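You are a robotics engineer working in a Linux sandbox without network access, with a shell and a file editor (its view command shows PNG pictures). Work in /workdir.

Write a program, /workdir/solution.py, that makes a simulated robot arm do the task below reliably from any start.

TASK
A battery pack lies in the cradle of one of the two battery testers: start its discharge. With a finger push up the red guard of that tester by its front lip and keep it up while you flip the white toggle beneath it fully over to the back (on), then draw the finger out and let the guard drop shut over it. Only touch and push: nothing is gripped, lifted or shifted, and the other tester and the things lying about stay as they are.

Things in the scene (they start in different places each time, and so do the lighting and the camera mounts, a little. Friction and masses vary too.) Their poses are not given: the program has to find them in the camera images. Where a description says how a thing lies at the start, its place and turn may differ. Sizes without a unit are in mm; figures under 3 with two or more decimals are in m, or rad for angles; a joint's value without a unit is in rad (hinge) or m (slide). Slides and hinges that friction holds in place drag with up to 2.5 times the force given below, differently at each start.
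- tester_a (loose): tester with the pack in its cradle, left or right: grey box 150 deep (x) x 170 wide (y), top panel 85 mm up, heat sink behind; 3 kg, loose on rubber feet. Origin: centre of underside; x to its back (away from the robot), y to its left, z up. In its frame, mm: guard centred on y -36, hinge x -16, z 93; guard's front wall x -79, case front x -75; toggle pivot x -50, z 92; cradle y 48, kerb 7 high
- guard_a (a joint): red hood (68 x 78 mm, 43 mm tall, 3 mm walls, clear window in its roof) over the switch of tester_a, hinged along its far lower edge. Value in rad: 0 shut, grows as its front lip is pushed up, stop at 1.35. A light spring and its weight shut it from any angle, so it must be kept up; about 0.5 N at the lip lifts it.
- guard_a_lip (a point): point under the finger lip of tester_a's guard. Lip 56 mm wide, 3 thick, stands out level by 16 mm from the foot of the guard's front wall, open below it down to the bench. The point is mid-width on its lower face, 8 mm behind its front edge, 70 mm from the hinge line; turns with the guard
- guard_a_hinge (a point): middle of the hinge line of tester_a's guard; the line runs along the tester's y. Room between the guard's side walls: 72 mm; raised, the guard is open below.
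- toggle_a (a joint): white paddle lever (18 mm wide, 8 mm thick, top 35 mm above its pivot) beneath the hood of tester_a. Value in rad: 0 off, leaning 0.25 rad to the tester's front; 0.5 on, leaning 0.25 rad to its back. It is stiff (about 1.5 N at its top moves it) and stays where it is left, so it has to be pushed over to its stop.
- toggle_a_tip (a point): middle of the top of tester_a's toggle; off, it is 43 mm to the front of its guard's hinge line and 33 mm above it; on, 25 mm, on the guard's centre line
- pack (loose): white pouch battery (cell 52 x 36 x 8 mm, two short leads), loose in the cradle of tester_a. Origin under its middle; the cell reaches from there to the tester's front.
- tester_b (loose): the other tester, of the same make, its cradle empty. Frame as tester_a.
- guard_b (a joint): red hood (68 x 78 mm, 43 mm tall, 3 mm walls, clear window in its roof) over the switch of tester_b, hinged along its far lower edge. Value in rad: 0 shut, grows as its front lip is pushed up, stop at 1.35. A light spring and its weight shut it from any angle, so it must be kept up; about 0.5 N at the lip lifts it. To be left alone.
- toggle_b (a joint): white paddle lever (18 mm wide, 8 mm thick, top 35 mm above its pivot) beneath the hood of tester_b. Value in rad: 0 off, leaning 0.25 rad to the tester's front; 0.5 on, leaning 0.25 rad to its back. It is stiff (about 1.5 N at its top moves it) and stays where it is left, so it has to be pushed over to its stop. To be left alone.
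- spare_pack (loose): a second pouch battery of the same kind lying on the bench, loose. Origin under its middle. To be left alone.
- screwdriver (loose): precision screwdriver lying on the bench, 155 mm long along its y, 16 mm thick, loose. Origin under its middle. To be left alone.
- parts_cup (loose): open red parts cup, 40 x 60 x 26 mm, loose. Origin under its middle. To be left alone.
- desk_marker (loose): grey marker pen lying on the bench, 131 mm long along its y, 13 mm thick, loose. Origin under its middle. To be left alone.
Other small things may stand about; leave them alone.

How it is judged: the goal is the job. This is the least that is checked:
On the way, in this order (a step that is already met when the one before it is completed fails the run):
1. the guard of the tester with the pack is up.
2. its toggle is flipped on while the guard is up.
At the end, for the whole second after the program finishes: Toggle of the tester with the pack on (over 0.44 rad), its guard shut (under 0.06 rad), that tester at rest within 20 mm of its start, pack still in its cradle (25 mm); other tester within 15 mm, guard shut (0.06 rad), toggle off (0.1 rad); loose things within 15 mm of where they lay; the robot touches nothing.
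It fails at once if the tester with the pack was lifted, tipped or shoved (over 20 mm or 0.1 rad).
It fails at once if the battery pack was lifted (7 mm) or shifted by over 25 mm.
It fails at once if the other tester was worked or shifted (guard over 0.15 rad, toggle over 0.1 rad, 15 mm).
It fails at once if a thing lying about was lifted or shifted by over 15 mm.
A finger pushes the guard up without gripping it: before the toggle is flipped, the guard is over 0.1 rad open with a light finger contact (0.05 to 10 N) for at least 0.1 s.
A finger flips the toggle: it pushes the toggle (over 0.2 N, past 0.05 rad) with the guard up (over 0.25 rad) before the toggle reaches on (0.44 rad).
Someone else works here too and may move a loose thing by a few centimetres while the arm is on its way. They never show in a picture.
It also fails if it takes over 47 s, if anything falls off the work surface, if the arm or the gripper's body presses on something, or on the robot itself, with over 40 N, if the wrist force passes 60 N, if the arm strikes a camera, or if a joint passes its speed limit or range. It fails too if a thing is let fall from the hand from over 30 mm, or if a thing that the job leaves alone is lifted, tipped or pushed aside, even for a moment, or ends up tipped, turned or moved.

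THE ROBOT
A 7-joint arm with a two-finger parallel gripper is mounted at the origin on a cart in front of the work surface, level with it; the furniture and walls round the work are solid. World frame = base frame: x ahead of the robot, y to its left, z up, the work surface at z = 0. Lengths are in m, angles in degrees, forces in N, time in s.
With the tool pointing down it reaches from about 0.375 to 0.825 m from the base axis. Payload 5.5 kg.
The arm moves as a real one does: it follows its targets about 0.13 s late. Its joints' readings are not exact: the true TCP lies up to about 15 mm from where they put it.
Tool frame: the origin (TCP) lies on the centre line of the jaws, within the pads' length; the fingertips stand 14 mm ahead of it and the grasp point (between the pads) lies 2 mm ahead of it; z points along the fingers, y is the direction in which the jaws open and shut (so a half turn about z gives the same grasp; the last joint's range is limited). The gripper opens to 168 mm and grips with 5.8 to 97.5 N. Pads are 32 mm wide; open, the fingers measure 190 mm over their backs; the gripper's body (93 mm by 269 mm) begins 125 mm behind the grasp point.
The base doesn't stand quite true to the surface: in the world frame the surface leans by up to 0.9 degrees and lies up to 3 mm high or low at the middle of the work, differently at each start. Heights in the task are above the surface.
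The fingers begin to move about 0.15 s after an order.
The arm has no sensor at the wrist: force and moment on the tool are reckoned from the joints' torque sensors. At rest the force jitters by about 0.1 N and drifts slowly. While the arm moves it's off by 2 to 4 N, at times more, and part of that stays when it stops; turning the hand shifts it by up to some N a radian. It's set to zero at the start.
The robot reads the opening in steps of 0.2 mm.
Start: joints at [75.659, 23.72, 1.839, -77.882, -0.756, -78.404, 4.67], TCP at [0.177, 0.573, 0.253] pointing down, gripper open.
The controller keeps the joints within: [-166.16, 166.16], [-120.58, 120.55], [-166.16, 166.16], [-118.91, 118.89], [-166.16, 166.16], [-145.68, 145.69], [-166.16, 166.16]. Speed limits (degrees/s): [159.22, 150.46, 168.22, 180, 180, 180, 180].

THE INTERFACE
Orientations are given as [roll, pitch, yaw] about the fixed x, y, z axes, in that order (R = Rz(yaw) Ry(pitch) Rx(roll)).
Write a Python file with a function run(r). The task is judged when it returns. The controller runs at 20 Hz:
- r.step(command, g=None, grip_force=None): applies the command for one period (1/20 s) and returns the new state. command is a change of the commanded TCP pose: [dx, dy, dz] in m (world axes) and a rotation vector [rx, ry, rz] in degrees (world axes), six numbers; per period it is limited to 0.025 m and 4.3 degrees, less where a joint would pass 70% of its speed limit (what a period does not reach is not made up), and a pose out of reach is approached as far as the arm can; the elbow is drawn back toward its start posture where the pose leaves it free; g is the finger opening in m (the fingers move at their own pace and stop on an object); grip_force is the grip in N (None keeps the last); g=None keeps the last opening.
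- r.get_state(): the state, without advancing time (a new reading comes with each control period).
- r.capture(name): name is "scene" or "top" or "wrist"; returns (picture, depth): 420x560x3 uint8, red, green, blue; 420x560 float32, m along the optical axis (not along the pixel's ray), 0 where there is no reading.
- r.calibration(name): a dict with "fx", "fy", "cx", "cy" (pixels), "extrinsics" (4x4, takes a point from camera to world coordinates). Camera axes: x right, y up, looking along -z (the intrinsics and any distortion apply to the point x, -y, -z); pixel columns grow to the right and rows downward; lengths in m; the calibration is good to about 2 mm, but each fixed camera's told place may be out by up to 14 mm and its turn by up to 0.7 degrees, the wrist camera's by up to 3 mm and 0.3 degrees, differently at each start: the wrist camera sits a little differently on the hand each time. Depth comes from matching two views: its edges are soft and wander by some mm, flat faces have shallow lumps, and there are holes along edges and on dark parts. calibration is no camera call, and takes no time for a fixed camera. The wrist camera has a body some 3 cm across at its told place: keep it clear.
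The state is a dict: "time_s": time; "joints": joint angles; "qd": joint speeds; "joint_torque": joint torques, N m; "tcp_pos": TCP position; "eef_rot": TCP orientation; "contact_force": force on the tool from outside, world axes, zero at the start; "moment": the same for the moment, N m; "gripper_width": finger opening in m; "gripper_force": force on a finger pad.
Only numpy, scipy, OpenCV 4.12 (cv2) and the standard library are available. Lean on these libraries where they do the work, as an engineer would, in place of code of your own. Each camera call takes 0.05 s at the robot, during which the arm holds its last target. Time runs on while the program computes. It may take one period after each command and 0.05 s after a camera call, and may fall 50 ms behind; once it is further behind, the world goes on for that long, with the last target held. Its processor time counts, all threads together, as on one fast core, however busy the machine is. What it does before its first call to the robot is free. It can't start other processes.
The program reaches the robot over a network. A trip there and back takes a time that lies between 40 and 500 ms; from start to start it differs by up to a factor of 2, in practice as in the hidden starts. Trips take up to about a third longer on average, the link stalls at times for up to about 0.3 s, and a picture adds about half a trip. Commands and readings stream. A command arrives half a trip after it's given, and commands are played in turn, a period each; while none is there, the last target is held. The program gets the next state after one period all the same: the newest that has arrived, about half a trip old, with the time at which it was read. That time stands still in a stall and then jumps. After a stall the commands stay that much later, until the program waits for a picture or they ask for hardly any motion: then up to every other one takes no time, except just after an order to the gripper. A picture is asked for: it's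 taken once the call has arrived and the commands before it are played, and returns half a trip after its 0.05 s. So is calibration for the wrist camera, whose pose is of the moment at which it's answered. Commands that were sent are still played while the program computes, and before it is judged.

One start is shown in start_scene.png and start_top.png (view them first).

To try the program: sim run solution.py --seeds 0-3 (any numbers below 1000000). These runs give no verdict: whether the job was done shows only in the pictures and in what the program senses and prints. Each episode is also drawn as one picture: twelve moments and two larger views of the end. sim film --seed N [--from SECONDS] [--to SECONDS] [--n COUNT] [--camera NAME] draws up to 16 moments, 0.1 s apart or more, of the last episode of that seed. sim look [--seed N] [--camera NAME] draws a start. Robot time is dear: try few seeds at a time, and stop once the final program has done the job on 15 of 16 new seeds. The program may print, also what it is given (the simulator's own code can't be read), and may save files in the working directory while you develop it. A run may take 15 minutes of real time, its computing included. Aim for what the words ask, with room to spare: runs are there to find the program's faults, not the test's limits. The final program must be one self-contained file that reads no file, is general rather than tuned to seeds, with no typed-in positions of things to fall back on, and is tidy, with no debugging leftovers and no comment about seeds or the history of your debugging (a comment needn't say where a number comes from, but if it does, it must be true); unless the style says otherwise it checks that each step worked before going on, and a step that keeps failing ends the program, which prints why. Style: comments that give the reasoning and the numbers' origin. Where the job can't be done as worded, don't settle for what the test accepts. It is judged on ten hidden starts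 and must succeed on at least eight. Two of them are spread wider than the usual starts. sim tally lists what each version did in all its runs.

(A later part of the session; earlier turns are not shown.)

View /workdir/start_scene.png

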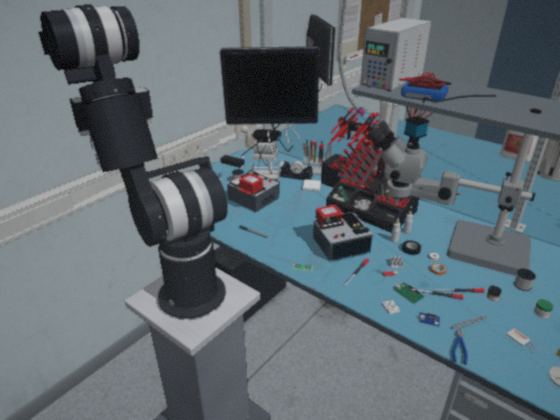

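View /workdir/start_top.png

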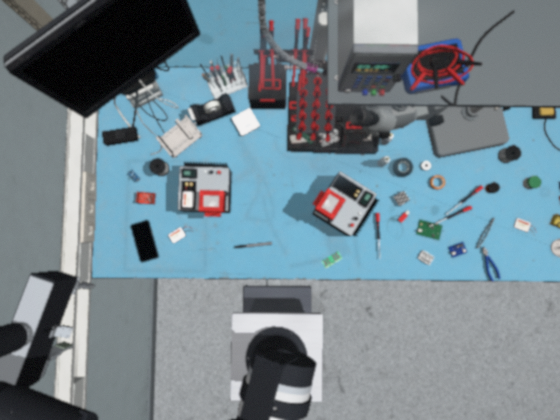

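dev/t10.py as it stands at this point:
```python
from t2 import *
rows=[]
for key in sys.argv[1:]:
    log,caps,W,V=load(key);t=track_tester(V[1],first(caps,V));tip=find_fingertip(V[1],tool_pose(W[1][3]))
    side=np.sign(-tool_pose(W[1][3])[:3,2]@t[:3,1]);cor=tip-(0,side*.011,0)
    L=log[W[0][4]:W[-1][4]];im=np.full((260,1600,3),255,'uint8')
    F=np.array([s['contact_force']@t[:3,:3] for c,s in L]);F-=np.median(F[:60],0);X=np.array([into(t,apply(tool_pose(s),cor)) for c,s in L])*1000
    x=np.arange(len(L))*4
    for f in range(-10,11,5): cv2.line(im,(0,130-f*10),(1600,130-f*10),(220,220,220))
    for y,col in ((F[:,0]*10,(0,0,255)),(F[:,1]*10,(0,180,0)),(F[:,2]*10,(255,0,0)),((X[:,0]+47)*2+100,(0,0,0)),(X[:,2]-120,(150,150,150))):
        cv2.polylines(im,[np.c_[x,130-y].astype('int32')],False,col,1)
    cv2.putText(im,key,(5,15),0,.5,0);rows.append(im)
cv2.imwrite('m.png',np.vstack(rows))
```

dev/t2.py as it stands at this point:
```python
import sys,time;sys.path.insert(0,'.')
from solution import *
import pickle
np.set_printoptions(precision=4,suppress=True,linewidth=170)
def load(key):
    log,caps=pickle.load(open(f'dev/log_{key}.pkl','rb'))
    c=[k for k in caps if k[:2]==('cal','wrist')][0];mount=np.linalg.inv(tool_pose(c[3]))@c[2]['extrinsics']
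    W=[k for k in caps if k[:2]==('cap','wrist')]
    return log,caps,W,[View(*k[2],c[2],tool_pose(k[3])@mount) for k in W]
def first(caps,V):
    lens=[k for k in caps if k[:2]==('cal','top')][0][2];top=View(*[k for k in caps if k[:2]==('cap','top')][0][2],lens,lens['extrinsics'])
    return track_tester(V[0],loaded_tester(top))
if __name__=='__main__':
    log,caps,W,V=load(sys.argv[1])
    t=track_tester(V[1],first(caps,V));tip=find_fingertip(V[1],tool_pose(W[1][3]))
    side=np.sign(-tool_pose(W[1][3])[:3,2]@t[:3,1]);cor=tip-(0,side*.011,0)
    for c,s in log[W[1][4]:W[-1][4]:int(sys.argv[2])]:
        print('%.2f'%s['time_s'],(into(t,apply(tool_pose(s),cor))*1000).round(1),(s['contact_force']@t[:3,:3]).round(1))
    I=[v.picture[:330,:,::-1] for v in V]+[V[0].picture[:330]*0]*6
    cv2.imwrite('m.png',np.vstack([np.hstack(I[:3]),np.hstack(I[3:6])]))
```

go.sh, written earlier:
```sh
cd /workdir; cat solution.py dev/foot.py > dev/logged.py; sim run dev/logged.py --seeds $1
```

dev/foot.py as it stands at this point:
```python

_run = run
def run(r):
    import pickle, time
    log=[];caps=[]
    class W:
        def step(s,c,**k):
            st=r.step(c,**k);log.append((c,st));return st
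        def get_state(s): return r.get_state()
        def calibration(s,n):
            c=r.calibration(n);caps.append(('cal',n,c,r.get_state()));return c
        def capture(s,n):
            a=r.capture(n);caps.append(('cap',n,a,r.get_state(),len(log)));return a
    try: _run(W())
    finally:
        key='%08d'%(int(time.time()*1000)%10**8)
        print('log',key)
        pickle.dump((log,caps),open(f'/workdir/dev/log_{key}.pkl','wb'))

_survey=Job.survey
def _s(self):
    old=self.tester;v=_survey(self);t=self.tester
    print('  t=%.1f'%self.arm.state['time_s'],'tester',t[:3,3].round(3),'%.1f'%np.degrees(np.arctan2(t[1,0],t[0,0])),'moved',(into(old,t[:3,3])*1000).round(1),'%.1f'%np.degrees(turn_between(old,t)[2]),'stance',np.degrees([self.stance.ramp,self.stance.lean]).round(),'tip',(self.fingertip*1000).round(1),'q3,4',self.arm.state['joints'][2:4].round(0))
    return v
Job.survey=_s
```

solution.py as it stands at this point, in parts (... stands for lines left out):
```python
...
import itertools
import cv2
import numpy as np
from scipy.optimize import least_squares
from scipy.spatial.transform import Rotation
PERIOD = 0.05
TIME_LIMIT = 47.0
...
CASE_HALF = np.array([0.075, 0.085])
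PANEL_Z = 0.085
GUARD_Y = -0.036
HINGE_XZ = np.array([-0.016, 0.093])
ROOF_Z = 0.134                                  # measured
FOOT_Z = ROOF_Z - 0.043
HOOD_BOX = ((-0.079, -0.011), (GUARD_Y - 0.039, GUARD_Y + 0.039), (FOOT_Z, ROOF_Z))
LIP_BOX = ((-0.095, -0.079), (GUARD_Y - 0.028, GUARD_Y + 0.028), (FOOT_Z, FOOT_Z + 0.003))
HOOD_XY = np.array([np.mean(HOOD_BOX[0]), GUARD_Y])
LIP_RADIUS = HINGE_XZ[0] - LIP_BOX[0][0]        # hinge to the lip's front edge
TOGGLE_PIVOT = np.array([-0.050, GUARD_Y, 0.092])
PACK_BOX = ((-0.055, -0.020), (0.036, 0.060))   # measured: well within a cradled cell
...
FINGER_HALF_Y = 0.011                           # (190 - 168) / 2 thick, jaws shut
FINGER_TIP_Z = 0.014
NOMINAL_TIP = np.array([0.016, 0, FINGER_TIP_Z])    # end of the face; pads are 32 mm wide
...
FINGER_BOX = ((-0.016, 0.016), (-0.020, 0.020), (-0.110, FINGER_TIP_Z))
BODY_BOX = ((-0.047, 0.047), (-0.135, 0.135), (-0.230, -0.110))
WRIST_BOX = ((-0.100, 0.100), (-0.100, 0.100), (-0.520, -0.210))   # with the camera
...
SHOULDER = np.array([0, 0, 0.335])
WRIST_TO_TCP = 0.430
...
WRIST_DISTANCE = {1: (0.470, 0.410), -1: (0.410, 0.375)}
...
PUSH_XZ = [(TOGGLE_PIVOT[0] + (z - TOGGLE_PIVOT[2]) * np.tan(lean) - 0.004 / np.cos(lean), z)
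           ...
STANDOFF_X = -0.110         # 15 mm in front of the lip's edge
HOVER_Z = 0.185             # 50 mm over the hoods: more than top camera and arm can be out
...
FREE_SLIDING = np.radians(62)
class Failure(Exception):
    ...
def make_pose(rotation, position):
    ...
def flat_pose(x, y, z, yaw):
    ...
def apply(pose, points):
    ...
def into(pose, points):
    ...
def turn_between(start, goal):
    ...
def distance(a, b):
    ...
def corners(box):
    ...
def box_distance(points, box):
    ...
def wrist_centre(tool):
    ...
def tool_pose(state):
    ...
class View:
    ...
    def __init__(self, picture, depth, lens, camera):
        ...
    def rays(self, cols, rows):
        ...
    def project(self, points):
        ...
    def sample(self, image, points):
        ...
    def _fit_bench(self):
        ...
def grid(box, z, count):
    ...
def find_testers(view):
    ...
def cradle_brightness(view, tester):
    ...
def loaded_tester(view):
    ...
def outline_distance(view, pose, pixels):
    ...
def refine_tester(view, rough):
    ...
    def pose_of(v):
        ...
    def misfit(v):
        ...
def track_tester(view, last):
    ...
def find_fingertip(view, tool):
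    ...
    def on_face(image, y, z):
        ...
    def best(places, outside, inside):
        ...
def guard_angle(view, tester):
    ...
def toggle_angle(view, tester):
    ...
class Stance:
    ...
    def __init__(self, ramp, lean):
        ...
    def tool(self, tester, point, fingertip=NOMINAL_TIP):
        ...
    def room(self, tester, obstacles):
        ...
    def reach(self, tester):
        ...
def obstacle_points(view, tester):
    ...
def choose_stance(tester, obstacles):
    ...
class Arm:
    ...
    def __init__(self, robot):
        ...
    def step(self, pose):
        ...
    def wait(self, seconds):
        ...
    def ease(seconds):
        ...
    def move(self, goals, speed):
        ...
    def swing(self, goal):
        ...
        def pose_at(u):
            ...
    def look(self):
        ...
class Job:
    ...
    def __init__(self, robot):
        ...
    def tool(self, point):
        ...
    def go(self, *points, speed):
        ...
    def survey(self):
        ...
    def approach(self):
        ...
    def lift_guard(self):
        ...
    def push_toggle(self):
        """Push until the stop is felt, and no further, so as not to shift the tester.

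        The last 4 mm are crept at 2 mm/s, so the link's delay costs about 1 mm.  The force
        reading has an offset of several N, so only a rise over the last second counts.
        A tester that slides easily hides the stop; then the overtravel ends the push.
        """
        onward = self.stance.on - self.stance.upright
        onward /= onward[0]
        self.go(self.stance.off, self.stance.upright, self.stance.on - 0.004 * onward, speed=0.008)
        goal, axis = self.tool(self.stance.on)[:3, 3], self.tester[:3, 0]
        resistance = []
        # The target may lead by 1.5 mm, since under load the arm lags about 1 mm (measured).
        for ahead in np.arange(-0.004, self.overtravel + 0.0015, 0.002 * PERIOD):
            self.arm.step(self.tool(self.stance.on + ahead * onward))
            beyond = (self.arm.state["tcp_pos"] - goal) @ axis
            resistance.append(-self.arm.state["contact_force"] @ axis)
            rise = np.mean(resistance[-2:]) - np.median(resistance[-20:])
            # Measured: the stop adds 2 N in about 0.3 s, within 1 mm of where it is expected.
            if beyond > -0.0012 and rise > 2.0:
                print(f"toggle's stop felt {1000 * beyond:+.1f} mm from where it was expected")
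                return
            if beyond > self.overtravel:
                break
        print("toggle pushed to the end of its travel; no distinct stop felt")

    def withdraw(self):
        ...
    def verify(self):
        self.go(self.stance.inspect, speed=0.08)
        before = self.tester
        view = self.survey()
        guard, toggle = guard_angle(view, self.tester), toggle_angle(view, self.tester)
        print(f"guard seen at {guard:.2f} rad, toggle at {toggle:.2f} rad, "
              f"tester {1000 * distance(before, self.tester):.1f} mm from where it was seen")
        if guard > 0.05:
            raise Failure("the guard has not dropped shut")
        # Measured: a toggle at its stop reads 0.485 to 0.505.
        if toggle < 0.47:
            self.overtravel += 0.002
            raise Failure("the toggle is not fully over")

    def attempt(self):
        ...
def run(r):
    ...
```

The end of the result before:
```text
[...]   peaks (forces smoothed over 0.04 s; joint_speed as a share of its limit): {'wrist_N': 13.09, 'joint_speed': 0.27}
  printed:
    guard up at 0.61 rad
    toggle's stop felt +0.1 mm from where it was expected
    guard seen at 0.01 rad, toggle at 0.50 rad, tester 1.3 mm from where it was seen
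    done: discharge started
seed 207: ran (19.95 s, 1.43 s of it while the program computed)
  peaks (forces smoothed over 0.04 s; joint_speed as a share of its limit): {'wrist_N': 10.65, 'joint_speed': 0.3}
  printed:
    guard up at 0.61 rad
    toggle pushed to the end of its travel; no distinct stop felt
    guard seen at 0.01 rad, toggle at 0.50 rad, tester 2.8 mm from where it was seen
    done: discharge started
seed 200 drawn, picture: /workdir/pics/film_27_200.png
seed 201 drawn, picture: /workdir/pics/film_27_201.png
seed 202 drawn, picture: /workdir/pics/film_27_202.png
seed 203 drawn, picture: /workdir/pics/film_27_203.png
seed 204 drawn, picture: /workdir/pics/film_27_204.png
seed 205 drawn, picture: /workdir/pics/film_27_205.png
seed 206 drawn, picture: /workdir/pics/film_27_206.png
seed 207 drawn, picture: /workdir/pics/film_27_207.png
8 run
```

```bash
cd /workdir; sed -i "s/np.degrees(\[self.stance.ramp,self.stance.lean\]).round()/self.stance.rotation[:,2].round(2)/" dev/foot.py; bash dev/go.sh 201,207 | tee /tmp/o; python3 dev/t10.py $(awk '/ log /{print $2}' /tmp/o); cp m.png m1.png; for k in $(awk '/ log /{print $2}' /tmp/o); do python3 dev/t2.py $k 3 | awk '{gsub(/[][]/," ")} $2>-52'; echo; done
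python3 -c "
import cv2,numpy as np
I=[cv2.resize(cv2.imread(f'pics/film_27_{s}.png')[675:],None,fx=.75,fy=.75) for s in range(200,208)]
cv2.imwrite('m.png',np.vstack([np.hstack(I[i:i+2]) for i in range(0,8,2)]))"
```

View /workdir/m.png

```text
seed 201: ran (19.56 s, 1.15 s of it while the program computed)
  peaks (forces smoothed over 0.04 s; joint_speed as a share of its limit): {'wrist_N': 14.53, 'joint_speed': 0.31}
  printed:
      t=3.8 tester [ 0.57   0.198 -0.006] -4.7 moved [-2.8 -2.2 -6.2] 1.3 stance [ 0.46 -0.5  -0.73] tip [16.  0. 14.] q3,4 [ -28. -110.]
      t=6.0 tester [ 0.569  0.198 -0.007] -4.7 moved [-0.7 -0.2 -0.3] -0.0 stance [ 0.46 -0.5  -0.73] tip [16.  0. 14.] q3,4 [ -26. -114.]
    guard up at 0.61 rad
    toggle's stop felt +1.2 mm from where it was expected
      t=18.0 tester [ 0.573  0.2   -0.006] -4.2 moved [3.5 2.1 0.5] 0.5 stance [ 0.46 -0.5  -0.73] tip [14.9 -0.5 12. ] q3,4 [ -27. -110.]
    guard seen at 0.01 rad, toggle at 0.50 rad, tester 4.1 mm from where it was seen
    done: discharge started
    log 21009656
seed 207: ran (20.56 s, 2.06 s of it while the program computed)
  peaks (forces smoothed over 0.04 s; joint_speed as a share of its limit): {'wrist_N': 11.2, 'joint_speed': 0.3}
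  printed:
      t=4.5 tester [ 0.654  0.185 -0.002] -3.5 moved [ 8.6 14.  -1.5] -0.8 stance [ 0.48 -0.42 -0.77] tip [16.  0. 14.] q3,4 [ -33. -112.]
      t=6.7 tester [ 0.653  0.184 -0.003] -3.6 moved [-0.7 -0.9 -1.6] -0.1 stance [ 0.48 -0.42 -0.77] tip [16.  0. 14.] q3,4 [ -30. -113.]
    guard up at 0.61 rad
    toggle's stop felt +1.3 mm from where it was expected
      t=19.0 tester [ 0.654  0.187 -0.002] -3.4 moved [0.4 2.5 1.5] 0.3 stance [ 0.48 -0.42 -0.77] tip [17.4  0.  14. ] q3,4 [ -27. -108.]
    guard seen at 0.01 rad, toggle at 0.50 rad, tester 3.0 mm from where it was seen
    done: discharge started
    log 21010758
seed 201 drawn, picture: /workdir/pics/film_29_201.png
seed 207 drawn, picture: /workdir/pics/film_29_207.png
2 run
11.83  -51.8 -31.  118.    -2.4 -0.9  2.1 
12.00  -51.5 -30.9 117.9   -2.8 -0.5  2.8 
12.16  -51.1 -30.9 117.9   -2.6 -0.7  3.8 
12.31  -50.8 -30.9 117.8   -2.3 -0.4  4.3 
12.45  -50.5 -30.9 117.8   -2.  -0.3  5.1 
12.60  -50.1 -30.9 117.8   -2.5 -0.9  5.5 
12.75  -49.8 -30.9 117.7   -2.4 -0.6  6.  
12.92  -49.3 -30.9 117.7   -2.4 -1.3  6.2 
13.06  -49.  -30.9 117.6   -2.1 -1.4  7.2 
13.21  -48.7 -30.9 117.6   -2.  -1.5  7.3 
13.36  -48.4 -30.9 117.5   -2.  -1.7  7.9 
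13.51  -48.1 -30.9 117.5   -2.  -1.8  8.6 
13.67  -47.7 -30.9 117.4   -2.1 -1.9  8.8 
13.81  -47.4 -30.9 117.4   -2.2 -1.9  8.9 
13.97  -47.1 -30.9 117.3   -1.9 -1.9  9.1 
14.11  -46.8 -30.9 117.2   -1.7 -1.6  9.4 
14.25  -46.5 -30.9 117.2   -1.6 -1.9  8.7 
14.41  -46.2 -30.9 117.1   -2.7 -1.6 10.4 
14.57  -46. -31. 117.   -5.4 -0.8 13.1 
14.72  -45.6 -30.9 117.    -4.9 -1.7 12.9 
14.87  -45.8 -30.7 117.2   -3.  -2.9  8.2 
15.01  -47.9 -30.3 117.3    3.7 -0.6  1.1 

12.72  -51.8 -37.2 122.8   -8.6 -0.5  0.  
12.88  -51.6 -37.2 122.6   -8.5  0.5  1.1 
13.03  -51.3 -37.2 122.4   -8.6  0.   2.  
13.18  -51.  -37.2 122.2   -8.5  0.3  2.1 
13.32  -50.7 -37.2 122.    -8.4  0.3  2.1 
13.47  -50.5 -37.2 121.8   -8.5  0.7  1.9 
13.62  -50.2 -37.2 121.7   -8.3  0.7  1.5 
13.78  -49.9 -37.2 121.9   -8.2  0.5  1.1 
13.93  -49.6 -37.2 121.8   -8.2  0.4  0.5 
14.07  -49.3 -37.2 121.8   -8.4  0.5  1.2 
14.22  -49.  -37.2 121.8   -8.4  0.8  1.2 
14.38  -48.6 -37.1 121.8   -7.9  0.4  1.4 
14.53  -48.3 -37.2 121.7   -8.3  0.8  1.9 
14.68  -48.  -37.1 121.6   -8.2  0.6  2.1 
14.82  -47.7 -37.1 121.6   -8.4  0.3  2.6 
14.98  -47.4 -37.2 121.5   -8.2  0.   3.1 
15.12  -47.1 -37.2 121.4   -8.5  0.2  3.6 
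15.28  -46.9 -37.2 121.4   -10.3   0.7   4.6 
15.43  -46.7 -37.2 121.3   -11.9   1.3   6.  
15.57  -46.6 -37.1 121.3   -12.4   0.3   5.7 
15.72  -46.8 -37.1 121.9   -7.7 -0.5 -1.3 
15.88  -51.9 -37.  121.    -4.5 -0.3 -2.
```

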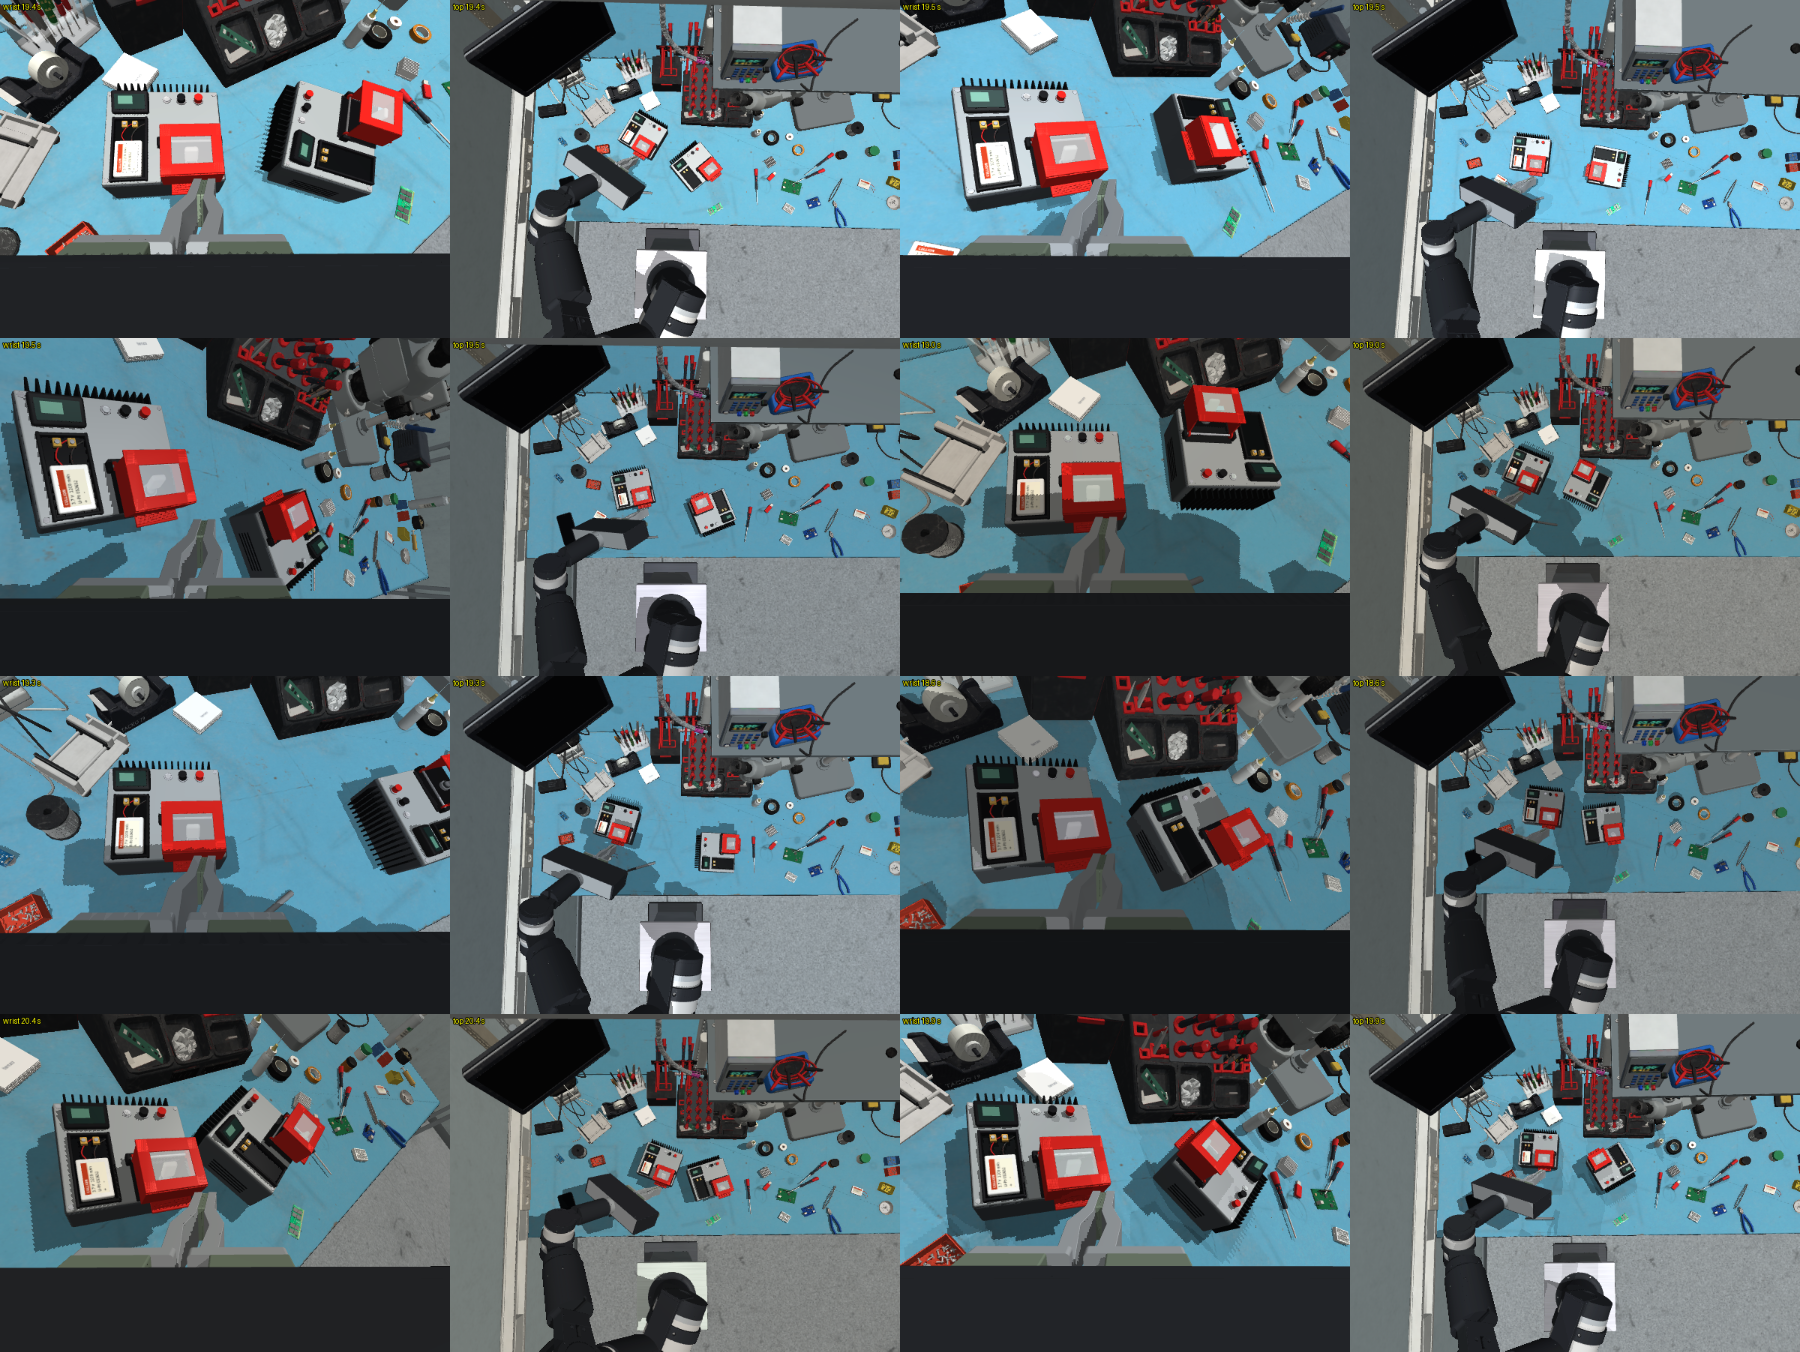

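```bash
cd /workdir; cat > dev/t13.py <<'E'
from t2 import *
import glob
for f in sorted(glob.glob('dev/log_*.pkl')):
    key=f[8:-4]
    if key=='92189324': continue
    log,caps,W,V=load(key)
    p=np.array(caps[0][3]['tcp_pos']);C=p+np.cumsum([c[:3] for c,s in log],0)
    print(key,'read-cmd',[((w[3]['tcp_pos']-C[w[4]-1])*1000).round(1).tolist() for w in W[:3]],'qd',[round(float(abs(w[3]['qd']).max()),1) for w in W[:3]],'tips',[(find_fingertip(V[i],tool_pose(W[i][3]))*1000).round(1).tolist() for i in (0,1)])
log,caps,W,V=load('21010758')
cv2.imwrite('m.png',np.hstack([cv2.resize(v.picture[200:280,220:300,::-1],None,fx=8,fy=8,interpolation=0) for v in V[:2]]))
E
OPENBLAS_NUM_THREADS=1 python3 dev/t13.py
```

View /workdir/m.png

```text
19622228 read-cmd [[0.6, 1.9, 0.8], [-0.0, 0.1, 0.6], [0.0, 0.1, 0.6]] qd [1.0, 0.1, 0.1] tips [[15.9, 0.7, 10.9], [16.0, -0.7, 10.8]]
19626794 read-cmd [[0.6, 0.8, 0.0], [0.1, 0.1, 0.6], [1.4, 0.5, 0.0]] qd [1.3, 0.0, 1.1] tips [[13.5, -0.1, 10.9], [13.5, -0.1, 10.9]]
19627587 read-cmd [[0.3, 0.1, 0.9], [0.1, 0.5, 0.4], [0.3, 0.2, 0.6]] qd [0.3, 0.0, 0.1] tips [[15.8, -0.5, 14.0], [15.9, -0.6, 13.8]]
19628730 read-cmd [[0.0, 0.4, 1.1], [0.3, 0.4, 0.6], [0.4, 0.4, 0.6]] qd [1.7, 0.0, 0.0] tips [[13.2, -0.4, 11.9], [13.2, -0.4, 11.9]]
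19792396 read-cmd [[0.6, 0.8, 0.3], [0.1, 0.1, 0.5], [1.0, -0.6, -0.1]] qd [1.1, 0.0, 1.6] tips [[13.1, 1.0, 14.6], [13.0, 0.9, 15.1]]
19792405 read-cmd [[0.4, 0.0, 1.4], [0.2, 0.4, 0.6], [0.5, -1.0, 0.9]] qd [0.2, 0.0, 0.7] tips [[13.3, -0.8, 13.1], [13.2, -0.9, 13.4]]
19792455 read-cmd [[0.4, 0.3, 1.4], [0.2, 0.3, 0.6], [0.4, -0.9, 0.8]] qd [1.4, 0.0, 0.0] tips [[15.6, 2.3, 11.5], [15.7, 2.3, 11.2]]
19792829 read-cmd [[0.6, -0.4, 0.6], [0.3, 0.4, 0.6], [-0.2, -0.6, 0.4]] qd [1.8, 0.0, 0.4] tips [[16.8, -0.8, 12.8], [16.7, -0.7, 13.5]]
19826383 read-cmd [[0.2, 0.5, 0.8], [0.1, 0.3, 0.6], [0.3, 0.3, 0.1]] qd [0.4, 0.1, 0.6] tips [[14.7, 0.2, 15.0], [14.6, 0.2, 15.5]]
19837319 read-cmd [[-0.0, 2.3, 0.2], [0.2, 0.4, 0.2], [1.5, 1.2, 0.5]] qd [2.7, 0.3, 1.0] tips [[15.6, 0.0, 10.0], [15.5, 0.0, 10.1]]
19983114 read-cmd [[0.2, 0.4, 0.8], [0.1, 0.3, 0.6], [0.2, -0.0, 0.6]] qd [0.3, 0.1, 0.3] tips [[14.7, 0.2, 15.2], [14.5, 0.2, 15.8]]
20045039 read-cmd [[-0.1, 2.5, 0.3], [0.2, 0.4, 0.2], [1.3, 0.8, 0.5]] qd [2.9, 0.3, 0.9] tips [[15.5, 0.0, 10.2], [15.4, 0.0, 10.4]]
21009656 read-cmd [[0.4, 0.0, 1.2], [0.2, 0.4, 0.6], [0.4, -1.1, 0.9]] qd [0.4, 0.0, 0.6] tips [[14.8, -0.5, 12.0], [14.9, -0.5, 11.9]]
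21010758 read-cmd [[0.2, 1.6, 1.2], [0.2, 0.3, 0.5], [-0.0, 0.4, 0.0]] qd [0.3, 0.0, 0.4] tips [[17.5, -2.2, 11.8], [17.4, 4.4, 14.0]]
92179961 read-cmd [[0.8, 0.8, -0.1], [0.1, 0.2, 0.4], [0.8, 0.9, 0.8]] qd [2.5, 0.1, 0.7] tips [[13.1, 0.5, 12.1], [13.0, 0.4, 12.4]]
92193081 read-cmd [[0.4, 0.3, 0.7], [0.1, 0.1, 0.6], [0.2, 0.4, -0.0]] qd [0.1, 0.1, 0.4] tips [[15.7, 1.7, 11.8], [15.6, 1.7, 12.0]]
92193101 read-cmd [[0.3, 0.1, 0.7], [0.3, 0.2, 0.6], [-0.1, 0.7, -0.3]] qd [1.0, 0.1, 0.7] tips [[14.7, -1.1, 9.8], [14.6, -1.3, 9.9]]
92193102 read-cmd [[-202.8, 131.4, -64.1], [-31.9, 374.3, -112.1], [-34.5, 400.5, -47.6]] qd [0.1, 0.3, 0.0] tips [[14.3, -1.8, 9.0], [14.6, -1.7, 7.9]]
```

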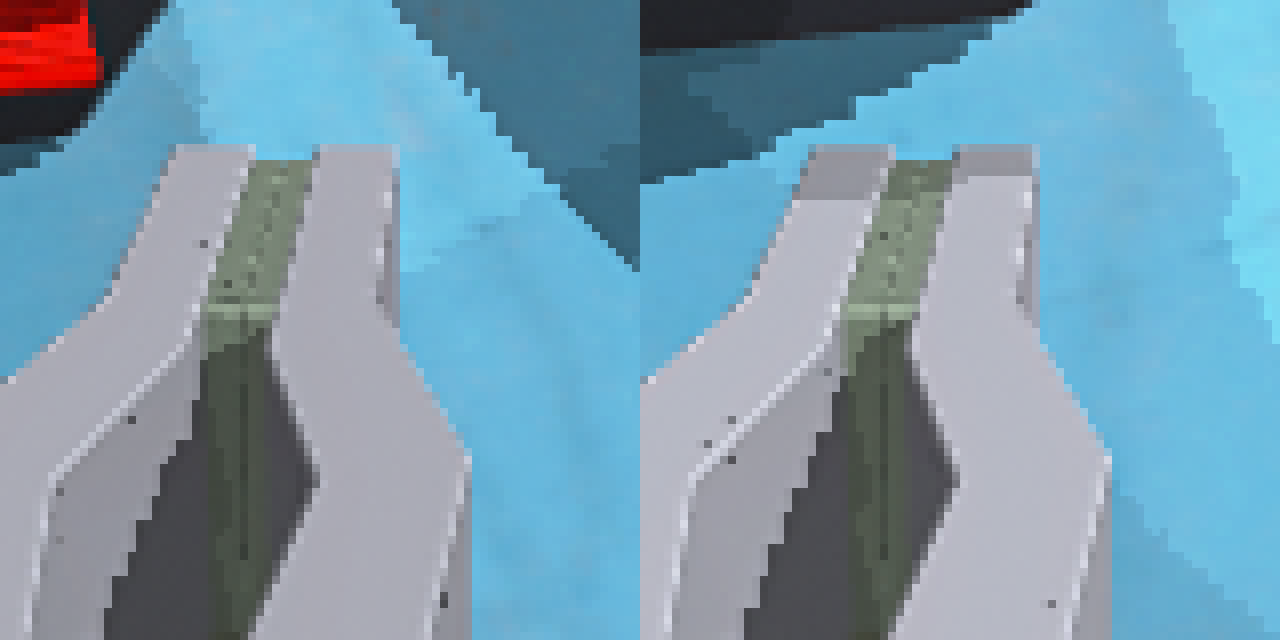

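```bash
cd /workdir; cp solution.py dev/before.py
sed -i 's/# Measured: the stop adds 2 N in about 0.3 s, within 1 mm of where it is expected./# Measured: the stop adds 2 N in some 0.3 s, within about 1 mm of its expected place./; s/a toggle at its stop reads 0.485 to 0.505./a toggle at its stop reads 0.48 to 0.51./' solution.py
python3 -c "
import ast;print('same code:',ast.dump(ast.parse(open('solution.py').read()))==ast.dump(ast.parse(open('dev/before.py').read())))"; awk 'length>100' solution.py; sim run solution.py --seeds 208-215
python3 -c "
import cv2,numpy as np,glob
I=[cv2.resize(cv2.imread(sorted(glob.glob(f'pics/film_*_{s}.png'))[-1])[675:],None,fx=.75,fy=.75) for s in range(208,216)]
cv2.imwrite('m.png',np.vstack([np.hstack(I[i:i+2]) for i in range(0,8,2)]))"
```

View /workdir/m.png

```text
same code: True
seed 208: ran (21.78 s, 2.57 s of it while the program computed)
  peaks (forces smoothed over 0.04 s; joint_speed as a share of its limit): {'wrist_N': 13.58, 'joint_speed': 0.18}
  printed:
    guard up at 0.77 rad
    toggle's stop felt -0.5 mm from where it was expected
    guard seen at 0.01 rad, toggle at 0.48 rad, tester 1.3 mm from where it was seen
    done: discharge started
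seed 209: ran (22.56 s, 2.77 s of it while the program computed)
  peaks (forces smoothed over 0.04 s; joint_speed as a share of its limit): {'wrist_N': 13.33, 'joint_speed': 0.26}
  printed:
    guard up at 0.60 rad
    toggle's stop felt -0.2 mm from where it was expected
    guard seen at 0.01 rad, toggle at 0.49 rad, tester 1.7 mm from where it was seen
    done: discharge started
seed 210: ran (23.06 s, 2.67 s of it while the program computed)
  peaks (forces smoothed over 0.04 s; joint_speed as a share of its limit): {'wrist_N': 9.18, 'joint_speed': 0.27}
  printed:
    guard up at 0.60 rad
    toggle's stop felt +0.1 mm from where it was expected
    guard seen at 0.01 rad, toggle at 0.49 rad, tester 2.2 mm from where it was seen
    done: discharge started
seed 211: ran (20.0 s, 1.77 s of it while the program computed)
  peaks (forces smoothed over 0.04 s; joint_speed as a share of its limit): {'wrist_N': 9.41, 'joint_speed': 0.3}
  printed:
    guard up at 0.71 rad
    toggle's stop felt +0.4 mm from where it was expected
    guard seen at 0.01 rad, toggle at 0.50 rad, tester 1.9 mm from where it was seen
    done: discharge started
seed 212: ran (20.48 s, 0.62 s of it while the program computed)
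  peaks (forces smoothed over 0.04 s; joint_speed as a share of its limit): {'wrist_N': 10.23, 'joint_speed': 0.27}
  printed:
    guard up at 0.62 rad
    toggle's stop felt -1.2 mm from where it was expected
    guard seen at 0.01 rad, toggle at 0.49 rad, tester 2.1 mm from where it was seen
    done: discharge started
seed 213: ran (21.38 s, 2.12 s of it while the program computed)
  peaks (forces smoothed over 0.04 s; joint_speed as a share of its limit): {'wrist_N': 11.87, 'joint_speed': 0.3}
  printed:
    guard up at 0.60 rad
    toggle's stop felt +0.8 mm from where it was expected
    guard seen at 0.01 rad, toggle at 0.50 rad, tester 1.1 mm from where it was seen
    done: discharge started
seed 214: ran (21.72 s, 1.88 s of it while the program computed)
  peaks (forces smoothed over 0.04 s; joint_speed as a share of its limit): {'wrist_N': 12.87, 'joint_speed': 0.3}
  printed:
    guard up at 0.72 rad
    toggle's stop felt +0.4 mm from where it was expected
    guard seen at 0.01 rad, toggle at 0.49 rad, tester 2.1 mm from where it was seen
    done: discharge started
seed 215: ran (21.33 s, 2.62 s of it while the program computed)
  peaks (forces smoothed over 0.04 s; joint_speed as a share of its limit): {'wrist_N': 16.67, 'joint_speed': 0.19}
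  printed:
    guard up at 0.69 rad
    toggle's stop felt +0.0 mm from where it was expected
    guard seen at 0.01 rad, toggle at 0.48 rad, tester 1.2 mm from where it was seen
    done: discharge started
seed 208 drawn, picture: /workdir/pics/film_37_208.png
seed 209 drawn, picture: /workdir/pics/film_37_209.png
seed 210 drawn, picture: /workdir/pics/film_37_210.png
seed 211 drawn, picture: /workdir/pics/film_37_211.png
seed 212 drawn, picture: /workdir/pics/film_37_212.png
seed 213 drawn, picture: /workdir/pics/film_37_213.png
seed 214 drawn, picture: /workdir/pics/film_37_214.png
seed 215 drawn, picture: /workdir/pics/film_37_215.png
8 run
```

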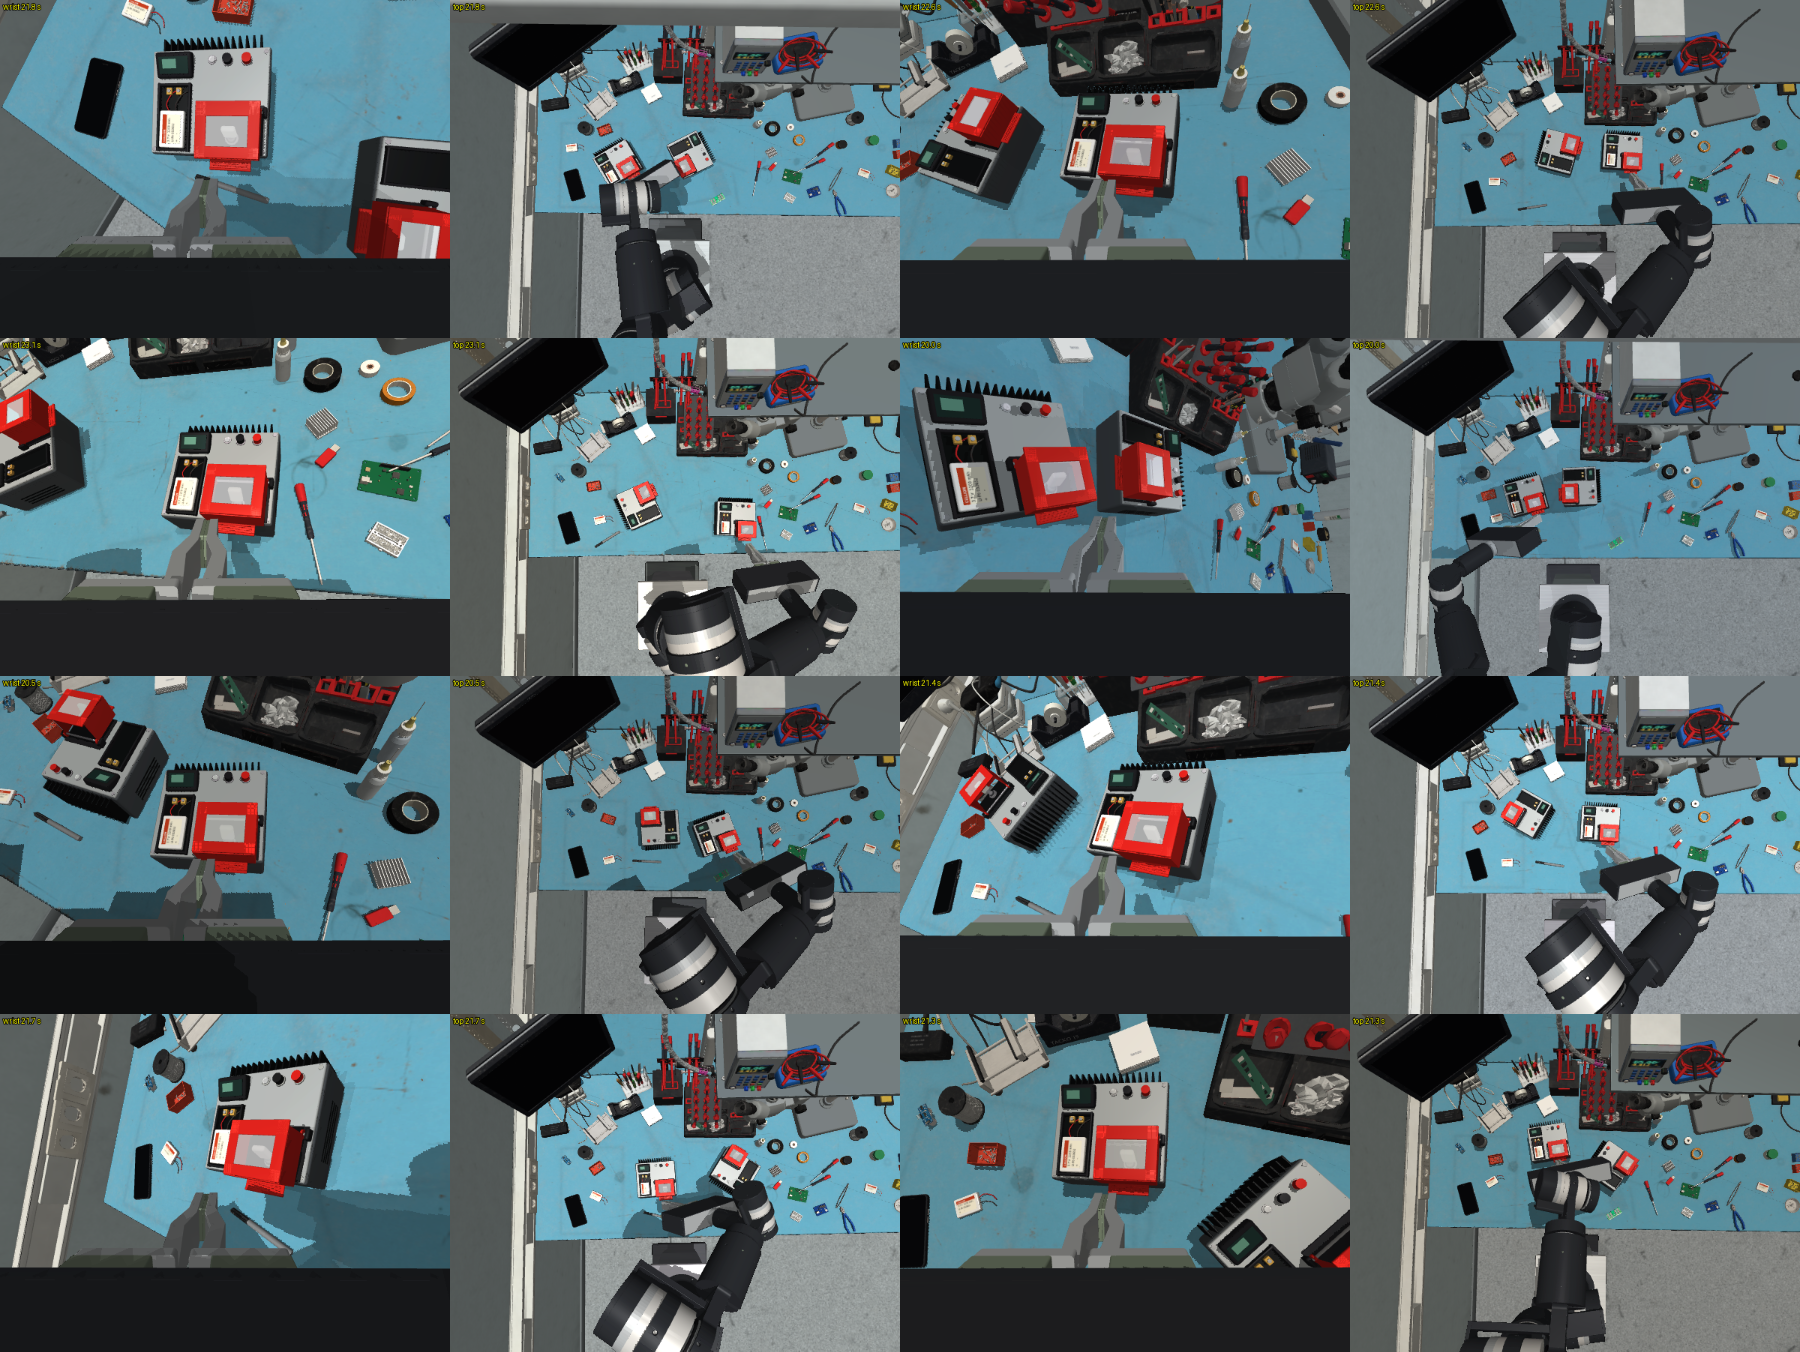

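```bash
cd /workdir; for s in 208 214 215; do sim film --seed $s --from 0 --to 21 --n 4 --camera top; done | tee /tmp/f; sim film --seed 215 --from 6 --to 18 --n 12 --camera wrist | tee /tmp/g; python3 -c "
import cv2,numpy as np
I=[cv2.imread(l.split()[-1]) for l in open('/tmp/f') if 'picture' in l]+[cv2.imread(l.split()[-1]) for l in open('/tmp/g') if 'picture' in l]
print([i.shape for i in I])
cv2.imwrite('m.png',np.vstack([cv2.resize(i,(1600,int(i.shape[0]*1600/i.shape[1]))) for i in I]))"; sim tally
```

View /workdir/m.png

```text
picture: /workdir/pics/part_1_208.png
picture: /workdir/pics/part_2_214.png
picture: /workdir/pics/part_3_215.png
picture: /workdir/pics/part_4_215.png
[(900, 1200, 3), (900, 1200, 3), (900, 1200, 3), (675, 1200, 3)]
version 1, dev/probe1.py: 1 runs, on seeds 0; peak wrist force 2 N, highest fall 0 mm, largest shift of a thing to be left alone 0 mm
version 2, dev/logged.py: 1 runs, on seeds 0; peak wrist force 13 N, highest fall 0 mm, largest shift of a thing to be left alone 2 mm
version 3, dev/probe2.py: 1 runs, on seeds 1; peak wrist force 2 N, highest fall 0 mm, largest shift of a thing to be left alone 0 mm
version 4, dev/logged.py: 4 runs, on seeds 1,8,27,44; peak wrist force 12 N, highest fall 0 mm, largest shift of a thing to be left alone 3 mm
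version 5, dev/logged.py: 4 runs, on seeds 41,47,100-101; peak wrist force 8 N, highest fall 0 mm, largest shift of a thing to be left alone 2 mm
version 6, dev/logged.py: 6 runs, on seeds 102-107; peak wrist force 12 N, highest fall 0 mm, largest shift of a thing to be left alone 0 mm
version 7, dev/faulty.py: 2 runs, on seeds 106-107; peak wrist force 10 N, highest fall 0 mm, largest shift of a thing to be left alone 0 mm
version 8, solution.py: 8 runs, on seeds 200-207; peak wrist force 15 N, highest fall 0 mm, largest shift of a thing to be left alone 3 mm
version 9, dev/logged.py: 2 runs, on seeds 201,207; peak wrist force 14 N, highest fall 0 mm, largest shift of a thing to be left alone 3 mm
version 10, solution.py as it stands: 8 runs, on seeds 208-215; peak wrist force 17 N, highest fall 0 mm, largest shift of a thing to be left alone 0 mm
```

```text
read_image /workdir/m.png failed: ret.returncode=1, ret.stderr=b'convert: the picture is 1600x4500 pixels; each side may be at most 4096\n'
```

```bash
cd /workdir; python3 -c "
import cv2,numpy as np
I=[cv2.imread(f'pics/part_{k}.png') for k in ('1_208','2_214','3_215')]
cv2.imwrite('m.png',np.vstack([np.hstack([cv2.resize(c,None,fx=2.4,fy=2.4) for c in (i[140:300,130:460],i[590:750,730:1060])]) for i in I]))"
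```

View /workdir/m.png

View /workdir/pics/part_4_215.png

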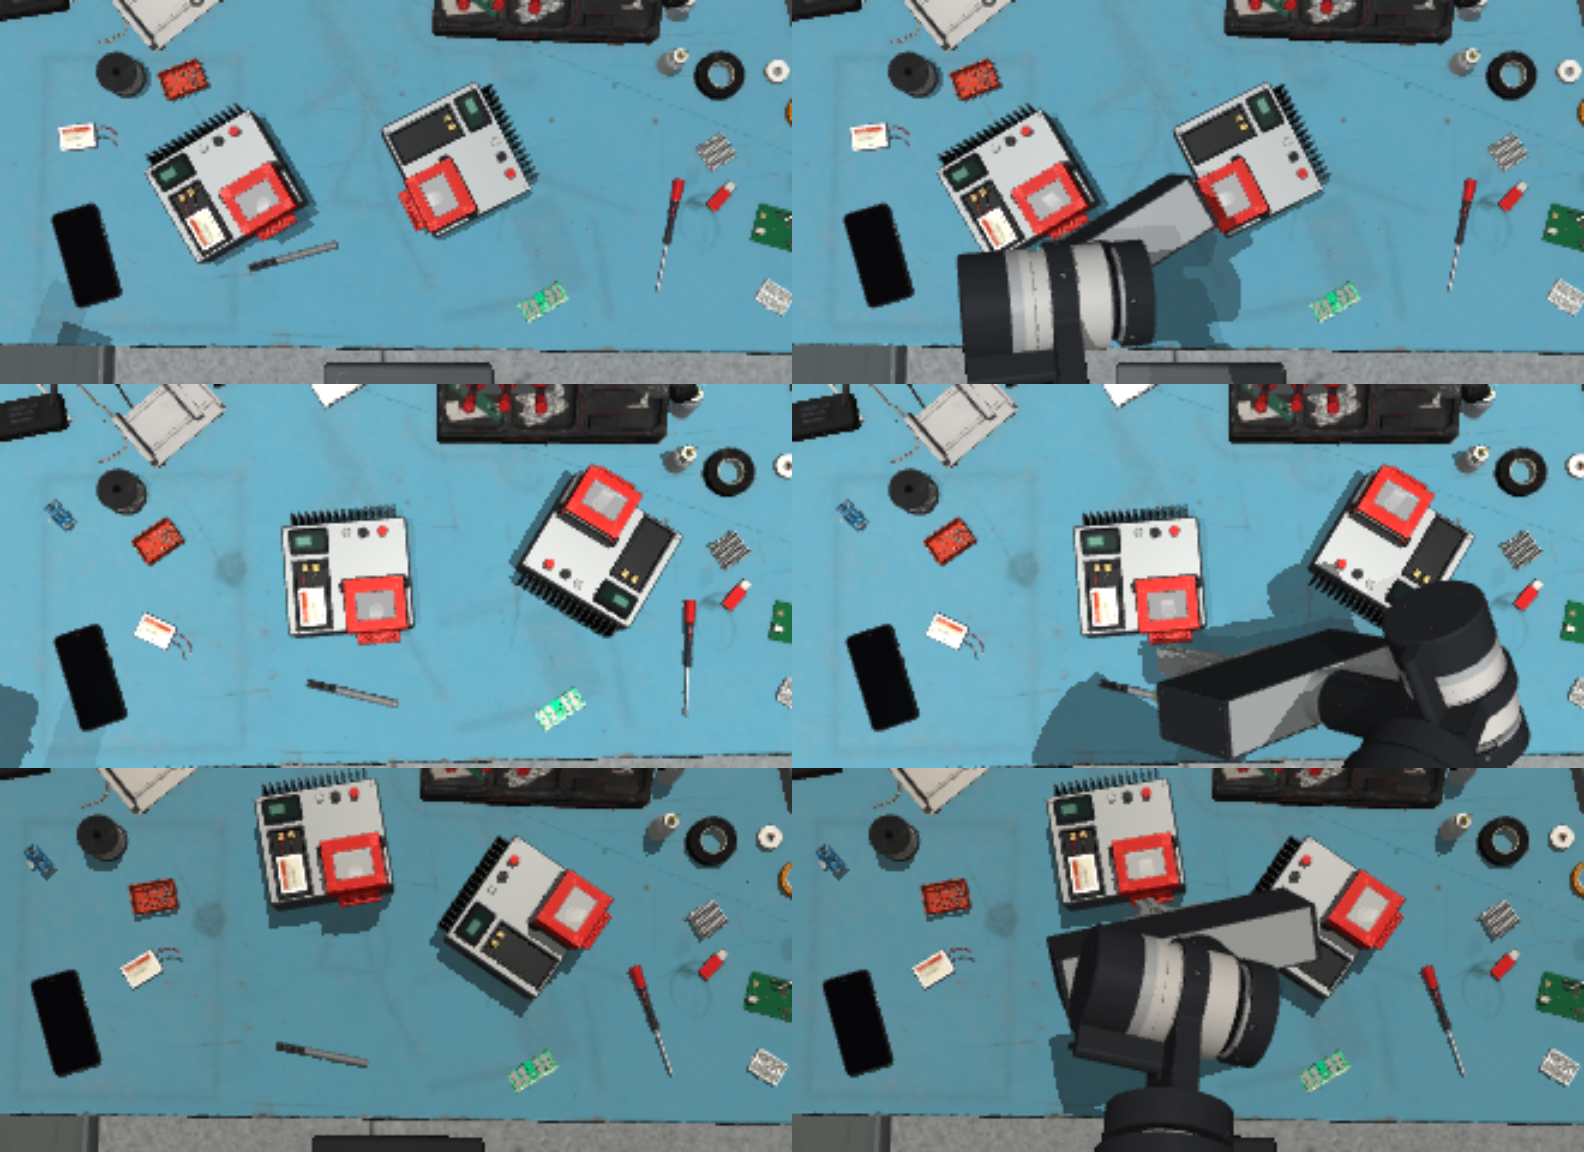

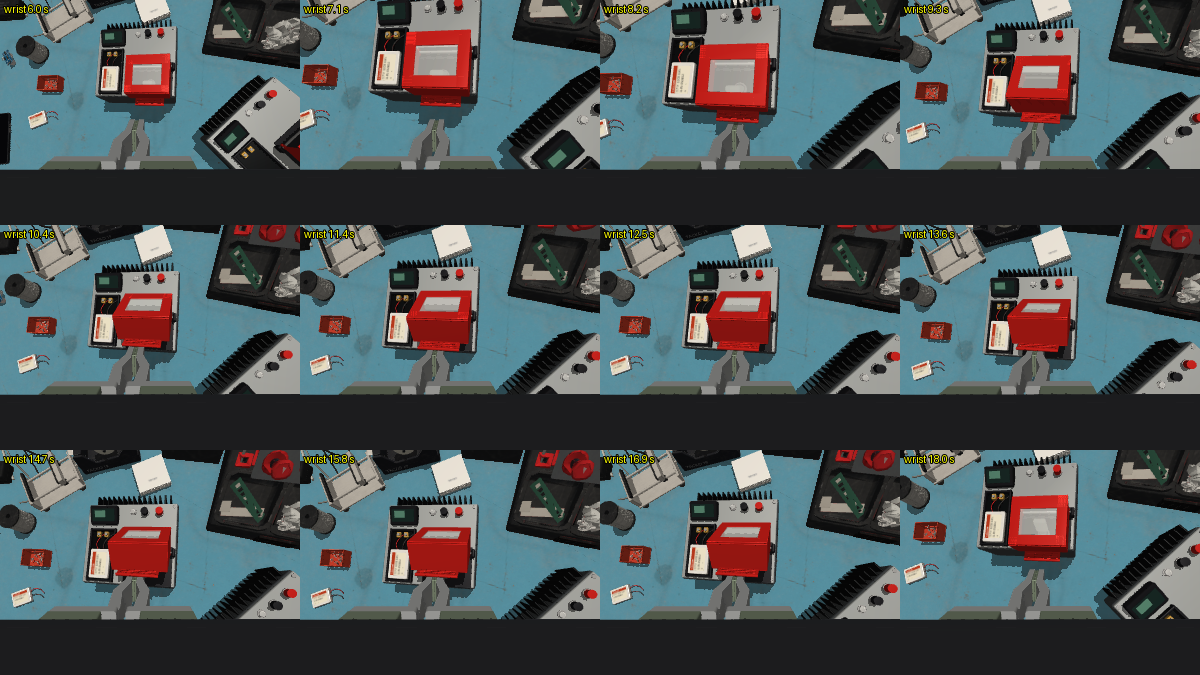

